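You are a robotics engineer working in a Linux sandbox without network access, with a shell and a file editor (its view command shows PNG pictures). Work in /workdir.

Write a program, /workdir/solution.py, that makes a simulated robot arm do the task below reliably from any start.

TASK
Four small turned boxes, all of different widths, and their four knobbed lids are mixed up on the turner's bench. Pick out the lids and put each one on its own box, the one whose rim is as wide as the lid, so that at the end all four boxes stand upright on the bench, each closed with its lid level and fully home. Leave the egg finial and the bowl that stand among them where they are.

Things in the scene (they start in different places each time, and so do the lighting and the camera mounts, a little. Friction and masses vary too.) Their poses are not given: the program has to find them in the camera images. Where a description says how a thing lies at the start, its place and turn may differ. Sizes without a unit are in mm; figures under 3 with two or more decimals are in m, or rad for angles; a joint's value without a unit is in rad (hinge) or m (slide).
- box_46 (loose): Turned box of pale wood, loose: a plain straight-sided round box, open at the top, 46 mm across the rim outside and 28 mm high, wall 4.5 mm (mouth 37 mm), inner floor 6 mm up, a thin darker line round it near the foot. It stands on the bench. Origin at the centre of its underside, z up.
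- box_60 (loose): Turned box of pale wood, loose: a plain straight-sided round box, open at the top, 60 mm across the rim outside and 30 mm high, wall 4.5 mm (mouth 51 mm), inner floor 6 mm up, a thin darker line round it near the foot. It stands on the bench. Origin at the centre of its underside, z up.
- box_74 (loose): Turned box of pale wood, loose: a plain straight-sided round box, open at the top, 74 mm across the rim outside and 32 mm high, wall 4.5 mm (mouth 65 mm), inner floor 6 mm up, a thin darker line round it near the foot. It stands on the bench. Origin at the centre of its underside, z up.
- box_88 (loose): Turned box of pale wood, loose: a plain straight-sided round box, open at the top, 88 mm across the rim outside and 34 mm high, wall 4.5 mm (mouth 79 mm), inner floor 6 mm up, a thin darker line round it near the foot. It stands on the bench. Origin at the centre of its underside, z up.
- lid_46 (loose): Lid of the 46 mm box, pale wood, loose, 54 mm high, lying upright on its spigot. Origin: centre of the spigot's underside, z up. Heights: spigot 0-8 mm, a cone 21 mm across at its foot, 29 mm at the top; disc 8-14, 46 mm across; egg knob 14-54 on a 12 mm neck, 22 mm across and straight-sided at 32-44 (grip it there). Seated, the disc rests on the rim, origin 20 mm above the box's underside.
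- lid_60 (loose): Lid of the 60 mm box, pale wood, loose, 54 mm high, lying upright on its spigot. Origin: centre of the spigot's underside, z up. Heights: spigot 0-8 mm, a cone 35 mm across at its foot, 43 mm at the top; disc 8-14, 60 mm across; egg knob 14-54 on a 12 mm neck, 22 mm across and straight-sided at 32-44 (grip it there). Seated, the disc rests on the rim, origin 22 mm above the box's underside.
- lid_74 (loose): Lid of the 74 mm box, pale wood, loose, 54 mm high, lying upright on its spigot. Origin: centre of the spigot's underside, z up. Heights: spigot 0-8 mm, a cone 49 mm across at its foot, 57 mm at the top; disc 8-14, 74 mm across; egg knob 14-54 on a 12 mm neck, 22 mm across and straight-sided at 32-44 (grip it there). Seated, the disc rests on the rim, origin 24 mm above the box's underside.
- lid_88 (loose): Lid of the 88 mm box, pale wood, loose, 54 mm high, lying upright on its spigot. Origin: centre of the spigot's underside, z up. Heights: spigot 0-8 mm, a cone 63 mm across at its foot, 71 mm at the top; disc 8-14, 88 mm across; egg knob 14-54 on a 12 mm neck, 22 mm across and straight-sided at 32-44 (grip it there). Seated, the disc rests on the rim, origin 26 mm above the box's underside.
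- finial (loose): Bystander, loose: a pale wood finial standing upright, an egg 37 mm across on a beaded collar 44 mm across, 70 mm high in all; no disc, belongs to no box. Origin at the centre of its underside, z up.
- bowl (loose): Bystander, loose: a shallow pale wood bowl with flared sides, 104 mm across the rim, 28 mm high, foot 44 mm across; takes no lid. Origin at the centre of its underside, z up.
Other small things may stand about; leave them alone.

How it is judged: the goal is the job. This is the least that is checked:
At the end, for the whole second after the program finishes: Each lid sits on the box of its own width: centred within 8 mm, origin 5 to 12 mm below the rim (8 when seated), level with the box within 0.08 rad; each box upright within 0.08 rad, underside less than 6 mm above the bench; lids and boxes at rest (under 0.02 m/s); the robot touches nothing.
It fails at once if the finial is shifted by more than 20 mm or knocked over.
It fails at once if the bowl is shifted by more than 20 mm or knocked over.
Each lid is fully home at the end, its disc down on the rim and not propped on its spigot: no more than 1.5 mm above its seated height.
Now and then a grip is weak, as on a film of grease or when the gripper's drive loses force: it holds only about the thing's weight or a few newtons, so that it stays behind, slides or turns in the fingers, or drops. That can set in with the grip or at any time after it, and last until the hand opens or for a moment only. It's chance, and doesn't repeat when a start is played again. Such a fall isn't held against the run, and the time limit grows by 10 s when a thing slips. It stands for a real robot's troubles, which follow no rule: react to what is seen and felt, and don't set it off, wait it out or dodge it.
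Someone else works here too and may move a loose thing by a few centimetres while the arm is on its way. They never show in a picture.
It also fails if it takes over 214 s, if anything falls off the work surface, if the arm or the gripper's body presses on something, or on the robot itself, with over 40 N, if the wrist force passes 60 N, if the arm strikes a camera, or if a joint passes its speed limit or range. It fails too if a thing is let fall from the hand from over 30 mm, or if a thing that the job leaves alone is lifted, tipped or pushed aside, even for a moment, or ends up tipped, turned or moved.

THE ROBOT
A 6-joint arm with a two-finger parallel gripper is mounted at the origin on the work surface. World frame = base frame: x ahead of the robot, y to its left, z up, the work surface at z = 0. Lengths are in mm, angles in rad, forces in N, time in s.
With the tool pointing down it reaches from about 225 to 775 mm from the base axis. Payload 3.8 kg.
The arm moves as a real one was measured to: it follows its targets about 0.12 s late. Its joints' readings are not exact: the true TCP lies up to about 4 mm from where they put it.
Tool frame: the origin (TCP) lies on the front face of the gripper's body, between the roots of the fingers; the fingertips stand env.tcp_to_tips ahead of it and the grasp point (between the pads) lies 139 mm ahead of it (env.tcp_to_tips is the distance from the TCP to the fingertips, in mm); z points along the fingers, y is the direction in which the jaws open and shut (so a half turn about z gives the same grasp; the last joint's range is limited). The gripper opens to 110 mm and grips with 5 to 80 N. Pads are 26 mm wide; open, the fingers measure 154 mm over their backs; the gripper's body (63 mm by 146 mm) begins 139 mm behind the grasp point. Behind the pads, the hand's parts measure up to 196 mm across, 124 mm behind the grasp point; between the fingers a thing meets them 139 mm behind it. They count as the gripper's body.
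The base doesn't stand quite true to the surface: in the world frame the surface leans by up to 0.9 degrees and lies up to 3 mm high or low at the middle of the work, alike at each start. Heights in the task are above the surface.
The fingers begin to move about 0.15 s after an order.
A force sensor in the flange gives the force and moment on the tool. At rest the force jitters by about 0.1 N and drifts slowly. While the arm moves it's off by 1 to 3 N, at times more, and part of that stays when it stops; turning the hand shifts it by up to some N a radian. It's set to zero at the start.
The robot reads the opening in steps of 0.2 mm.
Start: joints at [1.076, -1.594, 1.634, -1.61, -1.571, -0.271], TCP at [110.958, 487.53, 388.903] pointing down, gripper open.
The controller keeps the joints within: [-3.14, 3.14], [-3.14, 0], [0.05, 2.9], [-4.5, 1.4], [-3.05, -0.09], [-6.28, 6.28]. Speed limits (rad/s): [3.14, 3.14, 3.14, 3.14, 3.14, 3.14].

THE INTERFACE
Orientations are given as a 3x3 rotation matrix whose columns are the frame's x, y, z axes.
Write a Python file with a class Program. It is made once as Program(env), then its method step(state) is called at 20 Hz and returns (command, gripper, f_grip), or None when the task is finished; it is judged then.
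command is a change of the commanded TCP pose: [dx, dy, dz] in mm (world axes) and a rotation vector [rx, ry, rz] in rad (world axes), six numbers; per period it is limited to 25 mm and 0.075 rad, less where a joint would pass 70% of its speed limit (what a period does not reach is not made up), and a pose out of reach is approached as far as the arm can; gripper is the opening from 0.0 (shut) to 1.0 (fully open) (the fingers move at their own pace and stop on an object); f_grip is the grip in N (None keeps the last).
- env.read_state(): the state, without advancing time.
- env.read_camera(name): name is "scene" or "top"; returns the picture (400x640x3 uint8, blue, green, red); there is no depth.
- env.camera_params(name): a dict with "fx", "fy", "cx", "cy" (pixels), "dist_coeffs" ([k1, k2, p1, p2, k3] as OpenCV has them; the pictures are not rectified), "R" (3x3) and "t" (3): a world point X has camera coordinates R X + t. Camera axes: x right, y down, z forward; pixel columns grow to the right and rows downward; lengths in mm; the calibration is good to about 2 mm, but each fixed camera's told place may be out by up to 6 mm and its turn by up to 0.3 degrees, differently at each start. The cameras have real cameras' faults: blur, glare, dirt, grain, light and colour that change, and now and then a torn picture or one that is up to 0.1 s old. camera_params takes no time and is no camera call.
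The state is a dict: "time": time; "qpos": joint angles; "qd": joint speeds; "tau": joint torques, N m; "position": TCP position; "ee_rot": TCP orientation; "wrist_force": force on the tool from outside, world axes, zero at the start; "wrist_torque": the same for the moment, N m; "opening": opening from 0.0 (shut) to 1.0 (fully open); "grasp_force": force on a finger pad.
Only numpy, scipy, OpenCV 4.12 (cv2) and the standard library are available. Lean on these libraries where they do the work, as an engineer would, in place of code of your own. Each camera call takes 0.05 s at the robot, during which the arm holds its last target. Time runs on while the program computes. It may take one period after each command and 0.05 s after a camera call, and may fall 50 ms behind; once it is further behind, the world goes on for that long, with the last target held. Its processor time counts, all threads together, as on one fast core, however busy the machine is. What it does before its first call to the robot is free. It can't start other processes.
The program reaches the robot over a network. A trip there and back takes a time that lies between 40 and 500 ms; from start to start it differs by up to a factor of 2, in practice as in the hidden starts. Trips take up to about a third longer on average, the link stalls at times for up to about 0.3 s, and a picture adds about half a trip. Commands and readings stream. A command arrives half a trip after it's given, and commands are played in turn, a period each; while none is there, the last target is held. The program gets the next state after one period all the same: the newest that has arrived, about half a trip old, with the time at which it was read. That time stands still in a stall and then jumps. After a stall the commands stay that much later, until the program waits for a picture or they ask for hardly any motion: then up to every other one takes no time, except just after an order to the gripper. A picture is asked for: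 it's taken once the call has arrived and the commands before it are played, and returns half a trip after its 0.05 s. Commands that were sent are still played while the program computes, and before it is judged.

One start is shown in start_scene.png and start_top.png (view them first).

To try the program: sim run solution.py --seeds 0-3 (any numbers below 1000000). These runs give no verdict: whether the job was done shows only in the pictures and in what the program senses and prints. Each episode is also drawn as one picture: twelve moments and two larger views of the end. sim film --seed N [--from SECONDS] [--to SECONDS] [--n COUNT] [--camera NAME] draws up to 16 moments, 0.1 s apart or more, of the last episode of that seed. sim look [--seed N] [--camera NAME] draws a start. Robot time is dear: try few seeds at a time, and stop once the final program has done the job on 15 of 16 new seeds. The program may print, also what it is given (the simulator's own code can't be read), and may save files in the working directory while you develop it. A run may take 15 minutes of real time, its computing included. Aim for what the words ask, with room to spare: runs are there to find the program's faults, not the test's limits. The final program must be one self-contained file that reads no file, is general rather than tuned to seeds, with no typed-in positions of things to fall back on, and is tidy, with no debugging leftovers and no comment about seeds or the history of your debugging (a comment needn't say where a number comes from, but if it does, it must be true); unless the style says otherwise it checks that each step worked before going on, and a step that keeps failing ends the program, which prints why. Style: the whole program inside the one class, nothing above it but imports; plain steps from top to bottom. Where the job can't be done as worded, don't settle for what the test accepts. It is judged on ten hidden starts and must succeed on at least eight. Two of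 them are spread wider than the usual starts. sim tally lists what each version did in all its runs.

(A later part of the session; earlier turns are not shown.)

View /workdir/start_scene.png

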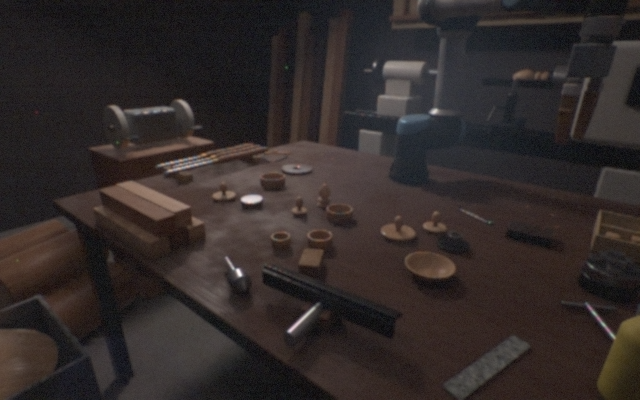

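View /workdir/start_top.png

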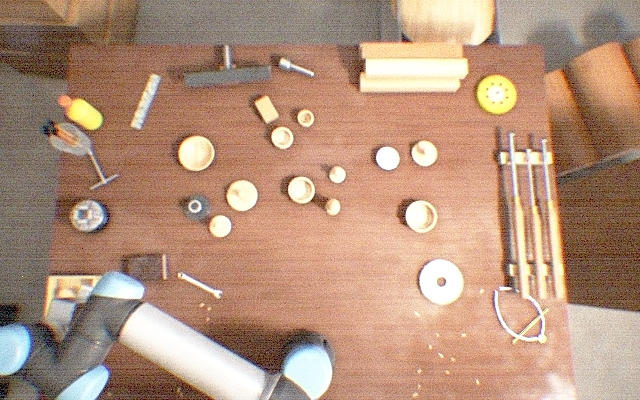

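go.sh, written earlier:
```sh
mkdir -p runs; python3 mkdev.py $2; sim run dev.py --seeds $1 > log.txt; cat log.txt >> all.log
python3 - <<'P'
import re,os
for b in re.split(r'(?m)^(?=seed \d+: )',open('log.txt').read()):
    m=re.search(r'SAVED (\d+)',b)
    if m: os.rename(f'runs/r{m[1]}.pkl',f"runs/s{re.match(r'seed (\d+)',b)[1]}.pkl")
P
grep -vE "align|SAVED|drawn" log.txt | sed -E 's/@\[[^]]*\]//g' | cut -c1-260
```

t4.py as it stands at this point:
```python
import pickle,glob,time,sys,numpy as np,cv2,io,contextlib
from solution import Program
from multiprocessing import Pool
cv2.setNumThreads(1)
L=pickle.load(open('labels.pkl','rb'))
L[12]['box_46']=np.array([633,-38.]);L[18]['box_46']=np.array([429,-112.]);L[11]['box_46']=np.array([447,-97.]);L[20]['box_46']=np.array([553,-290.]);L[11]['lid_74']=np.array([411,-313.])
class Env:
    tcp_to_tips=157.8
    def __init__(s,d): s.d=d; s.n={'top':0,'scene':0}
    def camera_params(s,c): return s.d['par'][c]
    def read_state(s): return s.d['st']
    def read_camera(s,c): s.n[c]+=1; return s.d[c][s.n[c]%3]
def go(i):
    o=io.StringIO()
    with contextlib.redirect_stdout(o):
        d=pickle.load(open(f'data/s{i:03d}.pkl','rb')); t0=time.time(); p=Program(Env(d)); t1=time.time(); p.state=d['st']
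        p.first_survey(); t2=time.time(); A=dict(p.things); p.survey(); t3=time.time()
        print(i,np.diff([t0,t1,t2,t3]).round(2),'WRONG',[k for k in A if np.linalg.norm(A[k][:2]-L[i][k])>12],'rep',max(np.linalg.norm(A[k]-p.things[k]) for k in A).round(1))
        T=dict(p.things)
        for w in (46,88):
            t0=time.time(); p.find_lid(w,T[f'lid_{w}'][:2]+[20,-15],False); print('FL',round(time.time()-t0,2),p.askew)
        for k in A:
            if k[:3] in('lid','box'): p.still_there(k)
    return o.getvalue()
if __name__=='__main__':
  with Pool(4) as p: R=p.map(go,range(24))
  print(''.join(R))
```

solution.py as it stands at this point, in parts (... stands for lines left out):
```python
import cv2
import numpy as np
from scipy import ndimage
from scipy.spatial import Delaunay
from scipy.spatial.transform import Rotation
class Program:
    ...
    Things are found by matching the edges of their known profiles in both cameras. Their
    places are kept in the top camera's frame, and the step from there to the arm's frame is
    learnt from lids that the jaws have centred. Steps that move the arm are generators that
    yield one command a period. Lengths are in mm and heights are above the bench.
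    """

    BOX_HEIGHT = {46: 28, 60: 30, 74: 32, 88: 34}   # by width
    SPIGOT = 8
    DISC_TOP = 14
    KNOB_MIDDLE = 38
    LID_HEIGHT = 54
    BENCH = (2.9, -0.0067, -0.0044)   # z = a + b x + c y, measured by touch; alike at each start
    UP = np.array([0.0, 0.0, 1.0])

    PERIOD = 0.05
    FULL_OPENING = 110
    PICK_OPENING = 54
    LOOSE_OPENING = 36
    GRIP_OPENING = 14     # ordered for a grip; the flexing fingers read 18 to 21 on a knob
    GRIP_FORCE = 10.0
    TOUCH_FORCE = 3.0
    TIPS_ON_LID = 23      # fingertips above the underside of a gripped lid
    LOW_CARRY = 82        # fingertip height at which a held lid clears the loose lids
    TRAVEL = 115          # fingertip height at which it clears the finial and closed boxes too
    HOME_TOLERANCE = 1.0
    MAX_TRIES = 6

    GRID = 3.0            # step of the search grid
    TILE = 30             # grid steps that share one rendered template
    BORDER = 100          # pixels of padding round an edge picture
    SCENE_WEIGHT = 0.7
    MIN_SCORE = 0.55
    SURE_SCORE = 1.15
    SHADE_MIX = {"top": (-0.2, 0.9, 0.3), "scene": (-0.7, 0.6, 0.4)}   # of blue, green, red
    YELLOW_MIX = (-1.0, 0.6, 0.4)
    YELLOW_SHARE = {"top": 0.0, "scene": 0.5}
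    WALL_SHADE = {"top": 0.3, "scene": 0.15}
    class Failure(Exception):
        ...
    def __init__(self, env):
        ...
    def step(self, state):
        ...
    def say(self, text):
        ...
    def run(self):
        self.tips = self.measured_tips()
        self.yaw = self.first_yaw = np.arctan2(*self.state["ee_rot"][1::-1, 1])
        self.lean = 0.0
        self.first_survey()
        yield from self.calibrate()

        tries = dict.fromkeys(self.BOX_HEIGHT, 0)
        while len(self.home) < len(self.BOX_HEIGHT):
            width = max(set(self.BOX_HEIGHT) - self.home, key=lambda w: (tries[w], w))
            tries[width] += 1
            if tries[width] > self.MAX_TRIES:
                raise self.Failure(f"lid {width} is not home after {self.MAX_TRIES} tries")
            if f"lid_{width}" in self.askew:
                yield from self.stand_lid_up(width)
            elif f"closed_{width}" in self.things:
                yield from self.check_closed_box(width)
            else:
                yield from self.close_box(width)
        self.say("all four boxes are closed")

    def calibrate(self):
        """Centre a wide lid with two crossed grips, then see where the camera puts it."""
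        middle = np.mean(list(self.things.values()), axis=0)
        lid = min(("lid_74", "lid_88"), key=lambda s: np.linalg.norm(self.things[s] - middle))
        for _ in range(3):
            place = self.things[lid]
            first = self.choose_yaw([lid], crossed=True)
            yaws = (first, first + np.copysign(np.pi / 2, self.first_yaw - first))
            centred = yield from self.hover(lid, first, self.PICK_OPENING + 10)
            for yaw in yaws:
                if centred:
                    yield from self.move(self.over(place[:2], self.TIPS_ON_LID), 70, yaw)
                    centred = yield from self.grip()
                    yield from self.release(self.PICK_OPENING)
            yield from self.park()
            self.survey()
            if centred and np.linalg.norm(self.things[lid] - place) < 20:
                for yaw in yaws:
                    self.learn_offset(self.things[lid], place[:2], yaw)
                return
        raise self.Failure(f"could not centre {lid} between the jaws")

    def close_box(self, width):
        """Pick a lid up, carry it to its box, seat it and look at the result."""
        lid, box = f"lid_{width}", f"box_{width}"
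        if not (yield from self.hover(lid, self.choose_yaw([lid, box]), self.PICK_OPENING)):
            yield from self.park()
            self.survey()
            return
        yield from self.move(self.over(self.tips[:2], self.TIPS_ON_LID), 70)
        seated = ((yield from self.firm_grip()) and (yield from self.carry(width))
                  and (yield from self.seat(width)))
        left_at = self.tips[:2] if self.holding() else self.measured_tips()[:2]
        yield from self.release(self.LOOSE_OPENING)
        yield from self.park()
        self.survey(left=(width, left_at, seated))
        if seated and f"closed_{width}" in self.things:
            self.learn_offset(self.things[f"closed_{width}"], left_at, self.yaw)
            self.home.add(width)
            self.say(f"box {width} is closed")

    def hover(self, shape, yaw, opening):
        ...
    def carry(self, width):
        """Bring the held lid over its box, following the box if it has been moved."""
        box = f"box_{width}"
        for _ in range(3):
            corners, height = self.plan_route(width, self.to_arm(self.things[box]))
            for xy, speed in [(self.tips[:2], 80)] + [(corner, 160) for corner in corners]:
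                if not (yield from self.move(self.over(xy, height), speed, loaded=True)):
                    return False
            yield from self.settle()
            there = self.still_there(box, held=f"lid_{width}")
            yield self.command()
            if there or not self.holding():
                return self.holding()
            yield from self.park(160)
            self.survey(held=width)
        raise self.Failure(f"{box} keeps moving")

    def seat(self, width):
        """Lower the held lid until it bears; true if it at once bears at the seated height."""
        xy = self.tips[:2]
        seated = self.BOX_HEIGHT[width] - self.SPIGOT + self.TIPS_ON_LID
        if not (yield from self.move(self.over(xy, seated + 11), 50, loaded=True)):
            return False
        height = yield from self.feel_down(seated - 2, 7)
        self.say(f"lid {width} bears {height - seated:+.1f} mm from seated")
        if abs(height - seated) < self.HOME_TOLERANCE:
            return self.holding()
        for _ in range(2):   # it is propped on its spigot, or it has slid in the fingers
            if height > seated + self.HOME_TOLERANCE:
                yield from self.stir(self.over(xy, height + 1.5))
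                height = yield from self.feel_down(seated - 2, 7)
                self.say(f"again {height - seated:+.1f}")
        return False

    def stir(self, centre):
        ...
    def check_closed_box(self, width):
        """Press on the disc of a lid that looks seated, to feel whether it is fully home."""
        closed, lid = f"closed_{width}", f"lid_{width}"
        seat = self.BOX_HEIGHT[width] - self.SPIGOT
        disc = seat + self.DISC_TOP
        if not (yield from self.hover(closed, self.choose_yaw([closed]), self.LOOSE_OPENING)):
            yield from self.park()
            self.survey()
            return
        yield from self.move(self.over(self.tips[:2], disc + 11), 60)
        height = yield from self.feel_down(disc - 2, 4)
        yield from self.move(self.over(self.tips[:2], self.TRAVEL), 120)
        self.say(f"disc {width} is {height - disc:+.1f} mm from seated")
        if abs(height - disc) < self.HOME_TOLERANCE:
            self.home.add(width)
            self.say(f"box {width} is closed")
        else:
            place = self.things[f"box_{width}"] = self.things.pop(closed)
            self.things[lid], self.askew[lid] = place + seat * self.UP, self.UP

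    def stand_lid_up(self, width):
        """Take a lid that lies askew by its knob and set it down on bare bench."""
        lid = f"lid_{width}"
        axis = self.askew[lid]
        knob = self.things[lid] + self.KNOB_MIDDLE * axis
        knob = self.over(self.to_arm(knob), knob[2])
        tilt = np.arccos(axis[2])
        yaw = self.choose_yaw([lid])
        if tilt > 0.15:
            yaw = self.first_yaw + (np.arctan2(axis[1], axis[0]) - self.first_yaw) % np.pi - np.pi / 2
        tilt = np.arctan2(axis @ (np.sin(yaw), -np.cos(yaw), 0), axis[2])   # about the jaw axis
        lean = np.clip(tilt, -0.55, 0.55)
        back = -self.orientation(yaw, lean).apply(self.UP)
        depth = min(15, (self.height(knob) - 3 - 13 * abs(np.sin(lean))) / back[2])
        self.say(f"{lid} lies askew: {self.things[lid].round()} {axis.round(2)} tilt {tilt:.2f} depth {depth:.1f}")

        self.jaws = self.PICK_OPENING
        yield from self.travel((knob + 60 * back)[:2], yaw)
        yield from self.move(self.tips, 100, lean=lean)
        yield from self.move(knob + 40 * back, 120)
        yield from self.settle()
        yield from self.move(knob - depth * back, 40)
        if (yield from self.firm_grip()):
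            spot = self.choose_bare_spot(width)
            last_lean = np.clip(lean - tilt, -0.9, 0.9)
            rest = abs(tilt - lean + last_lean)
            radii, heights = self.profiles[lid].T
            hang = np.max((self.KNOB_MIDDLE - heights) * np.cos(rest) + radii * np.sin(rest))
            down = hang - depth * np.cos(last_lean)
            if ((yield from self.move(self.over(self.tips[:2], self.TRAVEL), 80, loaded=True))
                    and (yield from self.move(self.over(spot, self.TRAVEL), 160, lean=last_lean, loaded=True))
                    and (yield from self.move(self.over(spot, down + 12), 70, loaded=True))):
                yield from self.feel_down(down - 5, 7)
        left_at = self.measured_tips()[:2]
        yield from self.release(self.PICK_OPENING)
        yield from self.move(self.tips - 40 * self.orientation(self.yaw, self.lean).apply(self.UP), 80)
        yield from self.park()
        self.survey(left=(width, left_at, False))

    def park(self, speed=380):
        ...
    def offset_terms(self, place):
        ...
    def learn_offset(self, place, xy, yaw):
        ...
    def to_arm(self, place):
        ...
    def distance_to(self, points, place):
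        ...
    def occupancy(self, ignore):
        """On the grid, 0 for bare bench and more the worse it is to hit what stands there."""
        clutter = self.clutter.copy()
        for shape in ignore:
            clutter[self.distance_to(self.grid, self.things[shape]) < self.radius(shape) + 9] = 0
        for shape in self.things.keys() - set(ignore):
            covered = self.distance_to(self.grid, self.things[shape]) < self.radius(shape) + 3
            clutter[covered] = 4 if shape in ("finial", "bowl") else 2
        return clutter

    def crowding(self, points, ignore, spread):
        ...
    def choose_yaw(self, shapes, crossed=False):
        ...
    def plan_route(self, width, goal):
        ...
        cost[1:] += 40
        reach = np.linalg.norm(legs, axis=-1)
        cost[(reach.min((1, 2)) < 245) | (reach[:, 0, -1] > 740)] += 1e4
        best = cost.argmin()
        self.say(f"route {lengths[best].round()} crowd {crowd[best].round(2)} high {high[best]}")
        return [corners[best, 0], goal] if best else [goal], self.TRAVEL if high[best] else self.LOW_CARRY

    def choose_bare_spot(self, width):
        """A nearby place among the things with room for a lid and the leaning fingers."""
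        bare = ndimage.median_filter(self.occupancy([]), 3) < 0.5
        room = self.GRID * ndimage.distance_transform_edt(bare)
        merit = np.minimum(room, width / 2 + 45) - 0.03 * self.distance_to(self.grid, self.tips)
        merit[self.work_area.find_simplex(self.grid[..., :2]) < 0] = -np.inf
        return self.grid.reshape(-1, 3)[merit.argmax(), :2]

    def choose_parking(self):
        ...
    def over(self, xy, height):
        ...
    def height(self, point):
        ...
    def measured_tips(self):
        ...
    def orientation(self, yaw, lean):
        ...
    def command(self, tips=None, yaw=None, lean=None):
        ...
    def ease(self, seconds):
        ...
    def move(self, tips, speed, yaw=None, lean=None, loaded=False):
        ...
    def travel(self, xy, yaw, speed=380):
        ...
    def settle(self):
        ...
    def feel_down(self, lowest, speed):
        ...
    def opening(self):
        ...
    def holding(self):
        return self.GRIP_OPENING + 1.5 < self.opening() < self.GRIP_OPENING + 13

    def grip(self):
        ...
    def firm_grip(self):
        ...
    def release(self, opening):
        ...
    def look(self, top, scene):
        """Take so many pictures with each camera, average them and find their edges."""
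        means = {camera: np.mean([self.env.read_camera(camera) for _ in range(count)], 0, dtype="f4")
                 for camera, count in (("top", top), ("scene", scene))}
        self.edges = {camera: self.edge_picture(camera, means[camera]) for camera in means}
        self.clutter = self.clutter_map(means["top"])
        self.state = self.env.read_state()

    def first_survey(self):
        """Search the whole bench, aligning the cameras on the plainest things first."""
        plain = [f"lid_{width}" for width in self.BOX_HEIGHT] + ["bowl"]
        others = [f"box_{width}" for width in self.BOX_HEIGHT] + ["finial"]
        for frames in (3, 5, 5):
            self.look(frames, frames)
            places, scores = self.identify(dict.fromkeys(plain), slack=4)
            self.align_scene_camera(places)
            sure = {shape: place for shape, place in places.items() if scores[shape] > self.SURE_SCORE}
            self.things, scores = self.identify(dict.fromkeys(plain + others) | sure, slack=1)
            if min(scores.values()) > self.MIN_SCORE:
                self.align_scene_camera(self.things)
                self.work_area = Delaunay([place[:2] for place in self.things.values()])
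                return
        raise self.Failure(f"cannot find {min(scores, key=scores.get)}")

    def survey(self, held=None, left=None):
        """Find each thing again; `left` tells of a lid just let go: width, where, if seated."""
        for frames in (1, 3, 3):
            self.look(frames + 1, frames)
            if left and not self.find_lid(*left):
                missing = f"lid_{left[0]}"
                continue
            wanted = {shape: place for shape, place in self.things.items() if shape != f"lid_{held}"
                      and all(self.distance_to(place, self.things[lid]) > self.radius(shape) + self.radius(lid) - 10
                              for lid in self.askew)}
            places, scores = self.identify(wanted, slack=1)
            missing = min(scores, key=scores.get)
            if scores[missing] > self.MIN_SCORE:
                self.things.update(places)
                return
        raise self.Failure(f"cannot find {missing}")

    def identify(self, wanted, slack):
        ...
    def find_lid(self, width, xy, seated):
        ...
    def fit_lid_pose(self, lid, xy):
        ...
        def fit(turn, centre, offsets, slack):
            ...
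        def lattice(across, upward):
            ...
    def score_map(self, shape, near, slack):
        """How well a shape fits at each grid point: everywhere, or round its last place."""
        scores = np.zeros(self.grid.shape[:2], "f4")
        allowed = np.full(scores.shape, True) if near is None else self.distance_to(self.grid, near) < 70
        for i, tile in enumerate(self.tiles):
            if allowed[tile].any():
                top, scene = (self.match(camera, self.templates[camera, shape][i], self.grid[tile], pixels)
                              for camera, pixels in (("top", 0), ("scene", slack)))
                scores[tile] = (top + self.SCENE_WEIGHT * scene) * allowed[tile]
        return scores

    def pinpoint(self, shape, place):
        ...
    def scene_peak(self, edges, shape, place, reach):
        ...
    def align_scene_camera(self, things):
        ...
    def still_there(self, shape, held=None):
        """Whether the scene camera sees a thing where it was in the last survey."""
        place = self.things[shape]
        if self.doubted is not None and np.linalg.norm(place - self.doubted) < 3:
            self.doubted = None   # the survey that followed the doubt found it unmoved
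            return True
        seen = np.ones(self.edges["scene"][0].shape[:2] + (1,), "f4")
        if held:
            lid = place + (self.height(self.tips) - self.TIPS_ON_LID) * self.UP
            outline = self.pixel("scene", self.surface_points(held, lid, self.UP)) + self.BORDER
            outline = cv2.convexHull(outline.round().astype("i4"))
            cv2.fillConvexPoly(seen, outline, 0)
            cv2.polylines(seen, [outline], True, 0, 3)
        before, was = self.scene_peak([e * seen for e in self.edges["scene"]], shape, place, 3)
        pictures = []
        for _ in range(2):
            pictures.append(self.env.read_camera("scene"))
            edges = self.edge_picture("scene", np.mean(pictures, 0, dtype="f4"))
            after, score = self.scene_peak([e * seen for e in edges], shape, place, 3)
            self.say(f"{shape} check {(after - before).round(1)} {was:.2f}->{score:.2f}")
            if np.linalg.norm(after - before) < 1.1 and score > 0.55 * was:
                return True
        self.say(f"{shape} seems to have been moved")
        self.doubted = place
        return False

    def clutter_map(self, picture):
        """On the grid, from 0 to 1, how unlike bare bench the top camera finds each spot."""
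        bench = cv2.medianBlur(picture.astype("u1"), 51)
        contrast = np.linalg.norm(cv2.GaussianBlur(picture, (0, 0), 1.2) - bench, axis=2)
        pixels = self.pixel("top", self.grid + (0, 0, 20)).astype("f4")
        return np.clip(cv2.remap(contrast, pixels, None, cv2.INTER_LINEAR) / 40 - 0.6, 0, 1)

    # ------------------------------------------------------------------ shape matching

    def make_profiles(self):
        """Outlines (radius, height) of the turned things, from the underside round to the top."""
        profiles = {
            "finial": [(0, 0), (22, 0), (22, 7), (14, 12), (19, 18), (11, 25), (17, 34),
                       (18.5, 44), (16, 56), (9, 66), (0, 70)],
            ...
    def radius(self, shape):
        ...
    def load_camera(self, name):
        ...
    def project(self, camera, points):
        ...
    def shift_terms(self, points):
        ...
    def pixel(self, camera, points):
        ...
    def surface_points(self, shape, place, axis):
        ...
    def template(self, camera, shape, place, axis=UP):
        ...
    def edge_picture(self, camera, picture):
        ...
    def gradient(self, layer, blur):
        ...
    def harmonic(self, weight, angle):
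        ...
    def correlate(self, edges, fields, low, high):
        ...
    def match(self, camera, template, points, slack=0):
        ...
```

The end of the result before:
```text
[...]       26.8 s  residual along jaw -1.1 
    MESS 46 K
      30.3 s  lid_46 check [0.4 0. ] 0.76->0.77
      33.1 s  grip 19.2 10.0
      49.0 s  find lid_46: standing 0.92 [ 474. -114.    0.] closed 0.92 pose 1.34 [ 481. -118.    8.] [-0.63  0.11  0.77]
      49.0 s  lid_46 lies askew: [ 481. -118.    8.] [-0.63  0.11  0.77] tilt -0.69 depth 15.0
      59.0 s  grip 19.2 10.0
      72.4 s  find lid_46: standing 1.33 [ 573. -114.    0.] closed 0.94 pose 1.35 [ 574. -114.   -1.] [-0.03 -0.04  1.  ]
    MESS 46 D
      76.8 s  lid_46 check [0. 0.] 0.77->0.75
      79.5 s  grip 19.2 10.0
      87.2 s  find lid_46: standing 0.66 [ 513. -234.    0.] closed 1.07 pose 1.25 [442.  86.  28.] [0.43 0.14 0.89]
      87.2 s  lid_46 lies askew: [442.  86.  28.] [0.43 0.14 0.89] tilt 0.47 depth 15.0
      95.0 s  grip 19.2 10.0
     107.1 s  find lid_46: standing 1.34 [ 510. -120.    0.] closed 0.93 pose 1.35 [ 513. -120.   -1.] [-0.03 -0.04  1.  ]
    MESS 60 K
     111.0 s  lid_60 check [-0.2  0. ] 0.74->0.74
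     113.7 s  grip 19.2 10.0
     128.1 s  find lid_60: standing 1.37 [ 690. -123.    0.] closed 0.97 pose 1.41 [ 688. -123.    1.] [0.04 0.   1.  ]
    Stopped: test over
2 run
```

```bash
cd /workdir; python3 - <<'E'
s=open('solution.py').read()
s=s.replace("""        lean = np.clip(tilt, -0.55, 0.55)
""","""        lean = np.clip(tilt, -self.MAX_LEAN, self.MAX_LEAN)
        if not self.can_lean(knob, yaw, lean):
            lean = 0.0
""")
s=s.replace("""            spot = self.choose_bare_spot(width)
            last_lean = np.clip(lean - tilt, -0.9, 0.9)
""","""            last_lean = np.clip(lean - tilt, -self.MAX_LEAN, self.MAX_LEAN)
            spot = self.choose_bare_spot(width, last_lean)
""")
s=s.replace("    def choose_bare_spot(self, width):",'''    def can_lean(self, points, yaw, lean):
        """Whether the wrist stays clear of the base, and in reach, with the hand leant there."""
        wrists = points - self.TIPS_TO_WRIST * self.orientation(yaw, lean).apply(self.UP)
        reach = np.linalg.norm(wrists[..., :2], axis=-1)
        return (reach > 320) & (reach < 740)

    def choose_bare_spot(self, width, lean):''')
s=s.replace("""        merit[self.work_area.find_simplex(self.grid[..., :2]) < 0] = -np.inf
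""","""        inside = self.work_area.find_simplex(self.grid[..., :2]) >= 0
        merit[~(inside & self.can_lean(self.grid, self.yaw, lean))] = -np.inf
""")
s=s.replace("    HOME_TOLERANCE","    TIPS_TO_WRIST = 350   # roughly\n    MAX_LEAN = 0.6\n    HOME_TOLERANCE",1)
open('solution.py','w').write(s)
E
bash go.sh 1,24-30 | grep -vE "route|grip 1[89]\.. 10.0|is closed"
```

```text
seed 1: ran (158.39 s, 14.89 s of it while the program computed)
  peaks (forces smoothed over 0.04 s; joint_speed as a share of its limit): {'wrist_N': 20.86, 'joint_speed': 0.4}
  printed:
      16.3 s  lid_74 check [-0.2 -0.2] 0.90->0.85
      19.8 s  grip 20.6 1.6
      29.3 s  residual along jaw -6.2 
      29.3 s  residual along jaw -9.0 
      32.8 s  lid_88 check [ 0.  -0.4] 0.86->0.84
      38.0 s  the lid has slipped out at [ 494. -254.   83.]
      43.2 s  find lid_88: standing 1.48 [ 504. -237.    0.] closed 0.88 pose 1.48 [ 502. -238.   -2.] [0. 0. 1.]
      47.5 s  lid_88 check [0. 0.] 0.85->0.83
      56.5 s  box_88 check [0. 0.] 0.43->0.38
      60.9 s  lid 88 bears -0.3 mm from seated
      66.1 s  residual along jaw -1.7 
      68.9 s  lid_74 check [0. 0.] 0.87->0.87
      75.9 s  box_74 check [ 0.2 -0.2] 0.47->0.43
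      79.7 s  lid 74 bears +3.2 mm from seated
      83.8 s  again +1.8
      87.8 s  again +0.6
      93.1 s  find lid_74: standing 0.62 [462. -57.   0.] closed 1.39 pose 1.43 [501. -21.  23.] [-0.03 -0.    1.  ]
      96.8 s  closed_74 check [0.  0.2] 0.79->0.77
     103.7 s  disc 74 is -0.5 mm from seated
     106.9 s  lid_60 check [ 0.  -0.4] 0.81->0.79
     117.3 s  box_60 check [-1.2 -0.2] 0.45->0.47
     117.3 s  box_60 check [-1.2 -0.2] 0.45->0.48
     117.3 s  box_60 seems to have been moved
     131.3 s  lid 60 bears -0.1 mm from seated
     136.7 s  residual along jaw +0.5 
     140.2 s  lid_46 check [-0.2 -0.4] 0.84->0.79
     146.6 s  box_46 check [0. 0.] 0.65->0.61
     151.0 s  lid 46 bears -0.2 mm from seated
     156.6 s  residual along jaw -0.2 
     156.6 s  all four boxes are closed
seed 24: ran (105.96 s, 11.46 s of it while the program computed)
  peaks (forces smoothed over 0.04 s; joint_speed as a share of its limit): {'wrist_N': 14.8, 'joint_speed': 0.4}; upsets: ['lid_46 was moved 35 mm at 14.7 s']
  printed:
      15.6 s  lid_88 check [0.  0.2] 0.73->0.70
      27.4 s  residual along jaw -4.8 
      27.4 s  residual along jaw -9.7 
      30.3 s  lid_88 check [0.  0.2] 0.74->0.70
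      35.7 s  box_88 check [-0.2  0.2] 0.50->0.49
      39.6 s  lid 88 bears -0.0 mm from seated
      44.2 s  residual along jaw +0.2 
      46.7 s  lid_74 check [0.2 0.4] 0.85->0.83
      56.6 s  box_74 check [-0.6  0. ] 0.53->0.57
      60.6 s  lid 74 bears +0.0 mm from seated
      65.3 s  residual along jaw -0.0 
      68.7 s  lid_60 check [0. 0.] 0.84->0.84
      75.9 s  box_60 check [-0.6 -0.2] 0.63->0.52
      79.9 s  lid 60 bears -0.0 mm from seated
      85.2 s  residual along jaw +0.0 
      87.8 s  lid_46 check [0.2 0. ] 0.78->0.77
      95.0 s  box_46 check [0. 0.] 0.66->0.57
      99.2 s  lid 46 bears -0.4 mm from seated
     104.2 s  residual along jaw +0.7 
     104.2 s  all four boxes are closed
seed 25: ran (100.27 s, 11.23 s of it while the program computed)
  peaks (forces smoothed over 0.04 s; joint_speed as a share of its limit): {'wrist_N': 16.66, 'joint_speed': 0.42}
  printed:
      16.0 s  lid_74 check [0.  0.2] 0.84->0.74
      27.8 s  residual along jaw -4.1 
      27.8 s  residual along jaw -4.8 
      30.8 s  lid_88 check [-0.2 -0.2] 0.80->0.75
      36.4 s  box_88 check [0.4 0.4] 0.40->0.34
      40.3 s  lid 88 bears +0.0 mm from seated
      44.8 s  residual along jaw -0.6 
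      48.1 s  lid_74 check [0. 0.] 0.81->0.80
      54.5 s  box_74 check [-0.2  0. ] 0.36->0.24
      58.4 s  lid 74 bears -0.1 mm from seated
      62.9 s  residual along jaw +0.2 
      66.0 s  lid_60 check [0. 0.] 0.72->0.71
      73.6 s  box_60 check [-1.  0.] 0.43->0.32
      77.6 s  lid 60 bears -0.3 mm from seated
      81.9 s  residual along jaw +0.5 
      84.6 s  lid_46 check [0.2 0. ] 0.63->0.64
      90.0 s  box_46 check [ 0.  -0.2] 0.51->0.49
      94.0 s  lid 46 bears -0.3 mm from seated
      98.5 s  residual along jaw +0.0 
      98.5 s  all four boxes are closed
seed 26: ran (99.03 s, 11.33 s of it while the program computed)
  peaks (forces smoothed over 0.04 s; joint_speed as a share of its limit): {'wrist_N': 15.54, 'joint_speed': 0.46}
  printed:
      15.8 s  lid_88 check [ 0.  -0.2] 0.90->0.80
      26.8 s  residual along jaw -11.0 
      26.8 s  residual along jaw -2.3 
      29.4 s  lid_88 check [-0.2  0. ] 0.85->0.73
      35.9 s  box_88 check [-0.4  0.4] 0.47->0.37
      39.6 s  lid 88 bears -0.0 mm from seated
      43.8 s  residual along jaw -0.3 
      46.0 s  lid_74 check [0.  0.2] 0.83->0.83
      52.9 s  box_74 check [-0.2  0. ] 0.47->0.41
      56.6 s  lid 74 bears -0.2 mm from seated
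      60.7 s  residual along jaw +1.9 
      63.6 s  lid_60 check [ 0.  -0.2] 0.80->0.76
      69.2 s  box_60 check [0.2 0. ] 0.61->0.51
      73.1 s  lid 60 bears -0.0 mm from seated
      77.3 s  residual along jaw +0.2 
      80.0 s  lid_46 check [-0.2  0.2] 0.80->0.69
      89.5 s  box_46 check [0.  0.4] 0.54->0.42
      93.3 s  lid 46 bears -0.3 mm from seated
      97.3 s  residual along jaw -1.1 
      97.3 s  all four boxes are closed
seed 27: ran (118.02 s, 10.98 s of it while the program computed)
  peaks (forces smoothed over 0.04 s; joint_speed as a share of its limit): {'wrist_N': 15.63, 'joint_speed': 0.4}; upsets: ['lid_46 was moved 32 mm at 14.4 s']
  printed:
      16.3 s  lid_74 check [0.  0.2] 0.82->0.77
      29.1 s  residual along jaw +8.0 
      29.1 s  residual along jaw +0.6 
      31.7 s  lid_88 check [0. 0.] 0.84->0.82
      40.3 s  box_88 check [0.4 0.2] 0.36->0.35
      44.7 s  lid 88 bears -0.3 mm from seated
      50.5 s  residual along jaw -0.7 
      53.1 s  lid_74 check [0. 0.] 0.76->0.75
      60.5 s  box_74 check [0.2 0.4] 0.41->0.43
      64.9 s  lid 74 bears -0.4 mm from seated
      70.4 s  residual along jaw +1.0 
      73.7 s  lid_60 check [0.  0.2] 0.84->0.82
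      82.1 s  box_60 check [0. 0.] 0.59->0.60
      87.3 s  lid 60 bears -0.3 mm from seated
      93.4 s  residual along jaw -0.7 
      97.8 s  lid_46 check [-0.2  0. ] 0.80->0.77
     106.1 s  box_46 check [0.  0.2] 0.61->0.60
     110.5 s  lid 46 bears +0.1 mm from seated
     116.2 s  residual along jaw +0.1 
     116.2 s  all four boxes are closed
seed 28: ran (102.66 s, 11.06 s of it while the program computed)
  peaks (forces smoothed over 0.04 s; joint_speed as a share of its limit): {'wrist_N': 17.06, 'joint_speed': 0.4}
  printed:
      14.6 s  lid_74 check [0.2 0.2] 0.82->0.79
      25.8 s  residual along jaw -2.2 
      25.8 s  residual along jaw -6.3 
      28.7 s  lid_88 check [-0.2  0. ] 0.85->0.81
      37.3 s  box_88 check [0.2 0.8] 0.37->0.36
      41.1 s  lid 88 bears +0.1 mm from seated
      45.7 s  residual along jaw -0.2 
      48.9 s  lid_74 check [0. 0.] 0.82->0.78
      55.3 s  box_74 check [0. 0.] 0.43->0.37
      59.4 s  lid 74 bears -0.5 mm from seated
      64.3 s  residual along jaw -0.7 
      67.4 s  lid_60 check [0. 0.] 0.75->0.69
      73.5 s  box_60 check [-0.2  0.2] 0.53->0.47
      77.5 s  lid 60 bears -0.2 mm from seated
      82.3 s  residual along jaw -0.2 
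      84.6 s  lid_46 check [-0.2  0. ] 0.63->0.62
      91.9 s  box_46 check [0.2 0. ] 0.61->0.57
      96.0 s  lid 46 bears -0.6 mm from seated
     100.9 s  residual along jaw +1.5 
     100.9 s  all four boxes are closed
seed 29: ran (102.01 s, 11.1 s of it while the program computed)
  peaks (forces smoothed over 0.04 s; joint_speed as a share of its limit): {'wrist_N': 15.91, 'joint_speed': 0.4}
  printed:
      15.2 s  lid_88 check [0.  0.2] 0.78->0.76
      25.8 s  residual along jaw -0.1 
      25.8 s  residual along jaw -1.7 
      28.2 s  lid_88 check [0.  0.2] 0.77->0.76
      34.5 s  box_88 check [-0.2  1. ] 0.44->0.41
      38.1 s  lid 88 bears +0.0 mm from seated
      42.2 s  residual along jaw +0.0 
      45.5 s  lid_74 check [0.  0.2] 0.85->0.82
      52.5 s  box_74 check [-0.2  0.2] 0.47->0.44
      56.2 s  lid 74 bears +0.1 mm from seated
      60.8 s  residual along jaw -0.1 
      64.0 s  lid_60 check [0.  0.2] 0.85->0.84
      74.5 s  box_60 check [-0.2  0.4] 0.47->0.50
      78.3 s  lid 60 bears -0.1 mm from seated
      82.9 s  residual along jaw +0.6 
      85.3 s  lid_46 check [0. 0.] 0.79->0.79
      92.2 s  box_46 check [-0.6 -0.2] 0.58->0.61
      96.0 s  lid 46 bears -0.2 mm from seated
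     100.3 s  residual along jaw +0.4 
     100.3 s  all four boxes are closed
seed 30: ran (116.29 s, 11.8 s of it while the program computed)
  peaks (forces smoothed over 0.04 s; joint_speed as a share of its limit): {'wrist_N': 17.97, 'joint_speed': 0.4}
  printed:
      16.5 s  lid_74 check [0.4 0. ] 0.77->0.77
      20.2 s  grip 19.7 3.7
      29.7 s  residual along jaw -4.2 
      29.7 s  residual along jaw -5.6 
      33.3 s  lid_88 check [0. 0.] 0.80->0.76
      41.2 s  box_88 check [-0.2  0. ] 0.34->0.24
      45.6 s  lid 88 bears -0.1 mm from seated
      51.2 s  residual along jaw +0.8 
      54.4 s  lid_74 check [0. 0.] 0.83->0.79
      61.6 s  box_74 check [ 0.2 -0.2] 0.34->0.22
      66.0 s  lid 74 bears +0.0 mm from seated
      71.4 s  residual along jaw +0.5 
      73.9 s  lid_60 check [0.2 0. ] 0.68->0.63
      82.4 s  box_60 check [-0.2 -0.2] 0.54->0.42
      86.9 s  lid 60 bears -0.3 mm from seated
      92.7 s  residual along jaw -0.5 
      95.8 s  lid_46 check [ 0.2 -0.2] 0.37->0.39
     104.4 s  box_46 check [0. 0.] 0.52->0.47
     109.0 s  lid 46 bears -0.2 mm from seated
     114.4 s  residual along jaw -0.5 
     114.4 s  all four boxes are closed
8 run
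```

```bash
cd /workdir; tail -9 log.txt; python3 - <<'E'
import re,cv2,numpy as np
F=re.findall(r'picture: (\S+)',open('log.txt').read())
cv2.imwrite('z.png',np.vstack([np.hstack([cv2.resize(cv2.imread(f)[-330:-110,690:1130],None,fx=2,fy=2,interpolation=cv2.INTER_CUBIC) for f in F[i:i+2]]) for i in range(0,8,2)]))
E
```

View /workdir/z.png

```text
seed 1 drawn, picture: /workdir/pics/film_50_1.png
seed 24 drawn, picture: /workdir/pics/film_50_24.png
seed 25 drawn, picture: /workdir/pics/film_50_25.png
seed 26 drawn, picture: /workdir/pics/film_50_26.png
seed 27 drawn, picture: /workdir/pics/film_50_27.png
seed 28 drawn, picture: /workdir/pics/film_50_28.png
seed 29 drawn, picture: /workdir/pics/film_50_29.png
seed 30 drawn, picture: /workdir/pics/film_50_30.png
8 run
```

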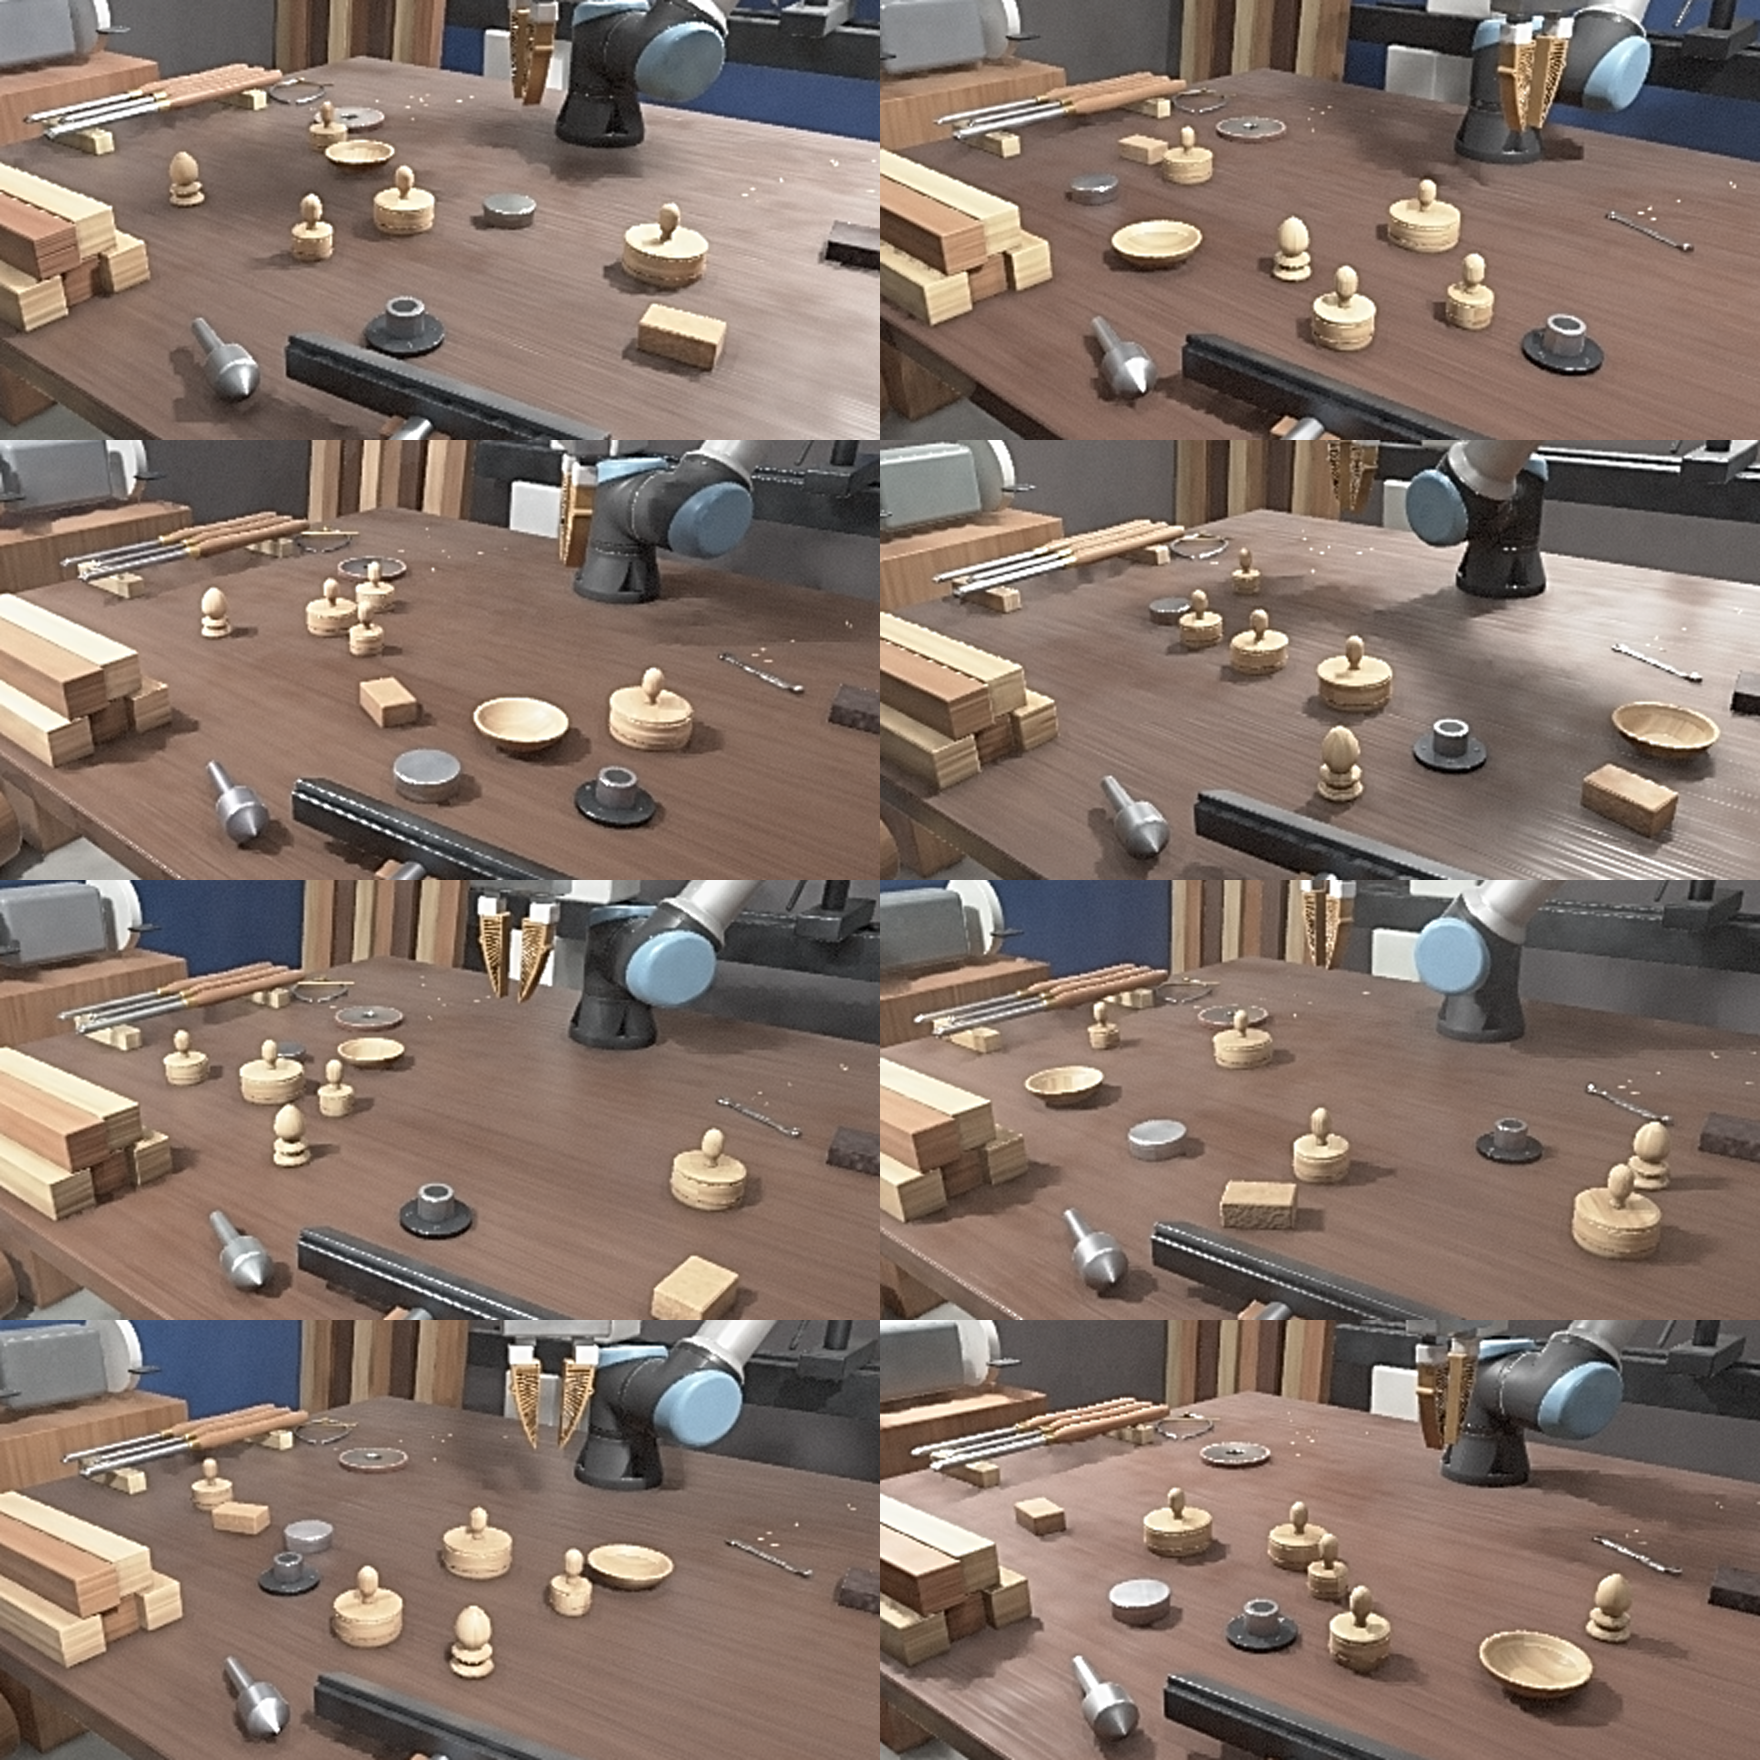

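```bash
cd /workdir; python3 - <<'E'
s=open('solution.py').read()
# crossed grips until two in a row hold
old=s[s.index("        for _ in range(3):\n            place = self.things[lid]\n"):s.index("        raise self.Failure(f\"could not centre")]
s=s.replace(old,'''        for _ in range(3):
            place = self.things[lid]
            first = self.choose_yaw([lid], crossed=True)
            yaws = (first, first + np.copysign(np.pi / 2, self.first_yaw - first))
            in_a_row = 0
            if (yield from self.hover(lid, first, self.PICK_OPENING + 10)):
                for yaw in yaws * 2:
                    yield from self.move(self.over(place[:2], self.TIPS_ON_LID), 70, yaw)
                    in_a_row = in_a_row + 1 if (yield from self.grip()) else 0
                    yield from self.release(self.PICK_OPENING)
                    if in_a_row == 2:
                        break
            yield from self.park()
            self.survey()
            if in_a_row == 2 and np.linalg.norm(self.things[lid] - place) < 25:
                for yaw in yaws:
                    self.learn_offset(self.things[lid], place[:2], yaw)
                return
''')
s=s.replace("        if abs(height - disc) < self.HOME_TOLERANCE:","        if -np.inf < height - disc < self.HOME_TOLERANCE:")
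s=s.replace("        return self.GRIP_OPENING + 1.5 < self.opening() < self.GRIP_OPENING + 13","""        blocked = self.opening() > self.GRIP_OPENING + 1.5 or self.state["grasp_force"] > 0.5
        return blocked and self.opening() < self.GRIP_OPENING + 13""")
s=s.replace("if np.linalg.norm(after - before) < 1.1 and score","if np.all(abs(after - before) < (1.8, 1.1)) and score")
s=s.replace("""        self.clutter = self.clutter_map(means["top"])
""","""        self.clutter, self.glare = self.bench_maps(means["top"])
""")
old=s[s.index("    def clutter_map("):s.index("    # ------------------------------------------------------------------ shape matching")]
s=s.replace(old,'''    def bench_maps(self, picture):
        """On the grid, from 0 to 1: how unlike bare bench a spot looks, and how washed out."""
        bench = cv2.medianBlur(picture.astype("u1"), 51)
        contrast = np.linalg.norm(cv2.GaussianBlur(picture, (0, 0), 1.2) - bench, axis=2)
        clutter = np.clip(contrast / 40 - 0.6, 0, 1)
        glare = cv2.GaussianBlur((bench[..., 1] > 248).astype("f4"), (0, 0), 7)
        pixels = self.pixel("top", self.grid + 20 * self.UP).astype("f4")
        return [cv2.remap(layer, pixels, None, cv2.INTER_LINEAR) for layer in (clutter, glare)]

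''')
s=s.replace("""                scores[tile] = (top + self.SCENE_WEIGHT * scene) * allowed[tile]
""","""                top += 0.5 * self.glare[tile] * (0.8 - top)   # glare speaks neither for nor against
                scores[tile] = (top + self.SCENE_WEIGHT * scene) * allowed[tile]
""")
s=s.replace("""            if min(scores.values()) > self.MIN_SCORE:
""","""            missing = self.unseen(scores)
            if not missing:
""").replace("""raise self.Failure(f"cannot find {min(scores, key=scores.get)}")""","""raise self.Failure(f"cannot find {', '.join(missing)}")""")
s=s.replace("""missing = f"lid_{left[0]}\"""","""missing = [f"lid_{left[0]}"]""")
s=s.replace("""            missing = min(scores, key=scores.get)
            if scores[missing] > self.MIN_SCORE:
                self.things.update(places)
                return
        raise self.Failure(f"cannot find {missing}")
""","""            missing = self.unseen(scores)
            if not missing:
                shifted = {s for s in places if np.linalg.norm(places[s] - self.things[s]) > 5}
                self.home = {width for width in self.home if f"closed_{width}" not in shifted}
                self.things.update(places)
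                return
        raise self.Failure(f"cannot find {', '.join(missing)}")

    def unseen(self, scores):
        return [s for s in scores if scores[s] < self.MIN_SCORE and s not in self.BYSTANDERS]
""")
s=s.replace('shape in ("finial", "bowl") else 2','shape in self.BYSTANDERS else 2').replace("    SPIGOT = 8\n",'    BYSTANDERS = ("finial", "bowl")\n    SPIGOT = 8\n')
open('solution.py','w').write(s)
E
cat > t5.py <<'E'
import pickle,glob,io,contextlib,numpy as np,cv2
from t4 import Env,L
from solution import Program
from multiprocessing import Pool
cv2.setNumThreads(1)
def go(i):
    rng=np.random.default_rng(i); out={}
    with contextlib.redirect_stdout(io.StringIO()):
        d=pickle.load(open(f'data/s{i:03d}.pkl','rb')); p=Program(Env(d)); p.state=d['st']; p.first_survey(); A=dict(p.things)
        out['wrong']=[k for k in A if np.linalg.norm(A[k][:2]-L[i][k])>12]
        out['gap']=min(np.linalg.norm(A[a]-A[b])-p.radius(a)-p.radius(b) for a in A for b in A if a<b)
        miss={'lid':[],'box':[]}
        sp=p.scene_peak
        for k in A:
            if k[:3] not in miss: continue
            for _ in range(4):
                a=rng.uniform(0,6.28); dl=rng.uniform(15,35)*np.array([np.cos(a),np.sin(a),0]); n=[0]
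                def f(e,s,pl,r):
                    n[0]+=1; return sp(e,s,pl+(dl if n[0]>1 else 0),r)
                p.scene_peak=f; p.doubted=None; p.tips=p.over(A[k][:2],82)
                miss[k[:3]].append(p.still_there(k,'lid'+k[3:] if k[0]=='b' else None))
        out['miss']={k:int(sum(v)) for k,v in miss.items()}; p.scene_peak=sp
        k=rng.choice([k for k in A if k[:3] in miss]); u=p.pixel('top',A[k]); yy,xx=np.mgrid[:400,:640]
        g=400*np.exp(-((xx-u[0])**2/90**2+(yy-u[1])**2/50**2))[...,None]
        d['top']=[np.clip(t+g,0,255).astype('u1') for t in d['top']]; p.cameras['scene']['shift']*=0
        try:
            p.first_survey(); out['glare']={q:round(float(np.linalg.norm(A[q]-p.things[q])),1) for q in A if np.linalg.norm(A[q]-p.things[q])>2}
        except Exception as e: out['glare']=repr(e)
    return i,out
with Pool(4) as P:
    for r in P.map(go,range(24)): print(r)
for f in glob.glob('runs/s*.pkl'):
    q=pickle.load(open(f,'rb'))['pics']
    for a,b in zip(q,q[1:]):
        if a[1]==b[1] and b[0]-a[0]<1.2:
            g=[cv2.cvtColor(x[2],cv2.COLOR_BGR2GRAY).astype('f4') for x in(a,b)]; g=[cv2.GaussianBlur(x,(0,0),1)-cv2.GaussianBlur(x,(0,0),4) for x in g]
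            cc=np.array([np.corrcoef(g[0][r:r+20].ravel(),g[1][r:r+20].ravel())[0,1] for r in range(60,340,20)])
            if cc.min()<.55*cc.max(): print(f,a[:2],cc.round(1))
E
OMP_NUM_THREADS=1 python3 t5.py
```

```text
(0, {'wrong': [], 'gap': np.float64(44.400855805329854), 'miss': {'lid': 0, 'box': 0}, 'glare': {'lid_60': 2.6, 'bowl': 2.1, 'lid_46': 6.3, 'box_74': 3.0, 'box_60': 6.5}})
(1, {'wrong': [], 'gap': np.float64(30.07698247187065), 'miss': {'lid': 0, 'box': 0}, 'glare': {'lid_74': 5.5, 'lid_46': 4.3, 'box_74': 2.9, 'box_46': 3.3, 'box_88': 3.6}})
(2, {'wrong': [], 'gap': np.float64(36.280185983259145), 'miss': {'lid': 0, 'box': 0}, 'glare': {'lid_88': 9.6, 'finial': 12.7}})
(3, {'wrong': [], 'gap': np.float64(31.570255840519437), 'miss': {'lid': 0, 'box': 0}, 'glare': {'bowl': 363.2, 'box_46': 8.4, 'box_88': 379.7, 'box_74': 2.4}})
(4, {'wrong': [], 'gap': np.float64(36.34438784955863), 'miss': {'lid': 0, 'box': 0}, 'glare': {'lid_88': 3.6, 'lid_74': 2.7, 'lid_46': 4.4}})
(5, {'wrong': [], 'gap': np.float64(30.803409041996773), 'miss': {'lid': 0, 'box': 0}, 'glare': {'lid_74': 3.3, 'lid_46': 2.8, 'box_46': 3.4, 'box_74': 55.1, 'box_60': 189.0}})
(6, {'wrong': [], 'gap': np.float64(33.037805353776136), 'miss': {'lid': 0, 'box': 0}, 'glare': {'lid_88': 5.7, 'lid_74': 4.5, 'lid_46': 12.1, 'box_60': 9.6, 'box_74': 2.1, 'box_46': 46.9}})
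(7, {'wrong': [], 'gap': np.float64(35.424904024309186), 'miss': {'lid': 0, 'box': 0}, 'glare': {'lid_74': 433.3, 'lid_88': 13.5, 'lid_60': 10.0, 'box_46': 10.8, 'box_88': 4.4, 'box_60': 5.8, 'finial': 2.5, 'box_74': 518.7}})
(8, {'wrong': [], 'gap': np.float64(49.566314568498115), 'miss': {'lid': 0, 'box': 0}, 'glare': {'box_46': 3.7, 'box_60': 3.5}})
(9, {'wrong': [], 'gap': np.float64(28.692422956587237), 'miss': {'lid': 0, 'box': 0}, 'glare': {'bowl': 9.4, 'lid_88': 9.7, 'lid_60': 10.0, 'lid_46': 13.5, 'finial': 11.1, 'box_46': 156.5}})
(10, {'wrong': [], 'gap': np.float64(28.69645806939984), 'miss': {'lid': 0, 'box': 0}, 'glare': {'lid_60': 2.2, 'lid_46': 2.9, 'box_88': 2.9}})
(11, {'wrong': [], 'gap': np.float64(38.5041493061546), 'miss': {'lid': 0, 'box': 0}, 'glare': {'lid_60': 4.5, 'box_46': 3.5, 'box_88': 7.8, 'lid_74': 9.3, 'box_74': 5.5}})
(12, {'wrong': [], 'gap': np.float64(34.225747860663915), 'miss': {'lid': 0, 'box': 0}, 'glare': {'lid_88': 2.6, 'lid_74': 2.5, 'box_88': 2.9, 'box_46': 5.3}})
(13, {'wrong': [], 'gap': np.float64(32.78495998584816), 'miss': {'lid': 0, 'box': 0}, 'glare': {'lid_46': 2.5, 'finial': 6.9}})
(14, {'wrong': [], 'gap': np.float64(37.417215995290775), 'miss': {'lid': 0, 'box': 0}, 'glare': {'lid_74': 5.0, 'bowl': 9.1}})
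(15, {'wrong': [], 'gap': np.float64(45.74367068323923), 'miss': {'lid': 0, 'box': 0}, 'glare': {'lid_60': 4.0, 'box_74': 4.7, 'box_46': 310.6}})
(16, {'wrong': [], 'gap': np.float64(36.78383156789715), 'miss': {'lid': 0, 'box': 0}, 'glare': {'bowl': 2.5, 'lid_46': 778.0, 'box_60': 6.9, 'box_46': 572.9}})
(17, {'wrong': [], 'gap': np.float64(20.112613844596353), 'miss': {'lid': 0, 'box': 0}, 'glare': {'lid_88': 25.1, 'bowl': 23.0, 'lid_74': 24.6, 'lid_60': 21.3, 'box_88': 125.1, 'box_46': 271.3, 'box_74': 104.0, 'lid_46': 480.5}})
(18, {'wrong': [], 'gap': np.float64(31.977901574038228), 'miss': {'lid': 0, 'box': 1}, 'glare': {'lid_74': 6.2, 'lid_60': 5.2, 'finial': 9.4, 'box_88': 3.3, 'box_46': 513.7}})
(19, {'wrong': [], 'gap': np.float64(29.07915647695222), 'miss': {'lid': 0, 'box': 0}, 'glare': {'box_88': 7.1, 'finial': 3.4}})
(20, {'wrong': [], 'gap': np.float64(32.81058000029772), 'miss': {'lid': 0, 'box': 0}, 'glare': {'lid_88': 18.2, 'lid_74': 10.8, 'lid_46': 13.9, 'box_74': 22.1, 'box_46': 163.3}})
(21, {'wrong': [], 'gap': np.float64(37.77177577954856), 'miss': {'lid': 0, 'box': 0}, 'glare': {'lid_88': 6.3, 'lid_74': 2.1, 'box_74': 161.7, 'box_46': 3.8, 'box_88': 164.6, 'finial': 9.5}})
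(22, {'wrong': [], 'gap': np.float64(39.40882902137734), 'miss': {'lid': 0, 'box': 0}, 'glare': {'lid_88': 4.4, 'lid_60': 8.0, 'lid_46': 2.5, 'finial': 11.9}})
(23, {'wrong': [], 'gap': np.float64(37.160305680869484), 'miss': {'lid': 0, 'box': 0}, 'glare': {'lid_74': 4.2, 'lid_46': 6.4, 'finial': 3.0}})
```

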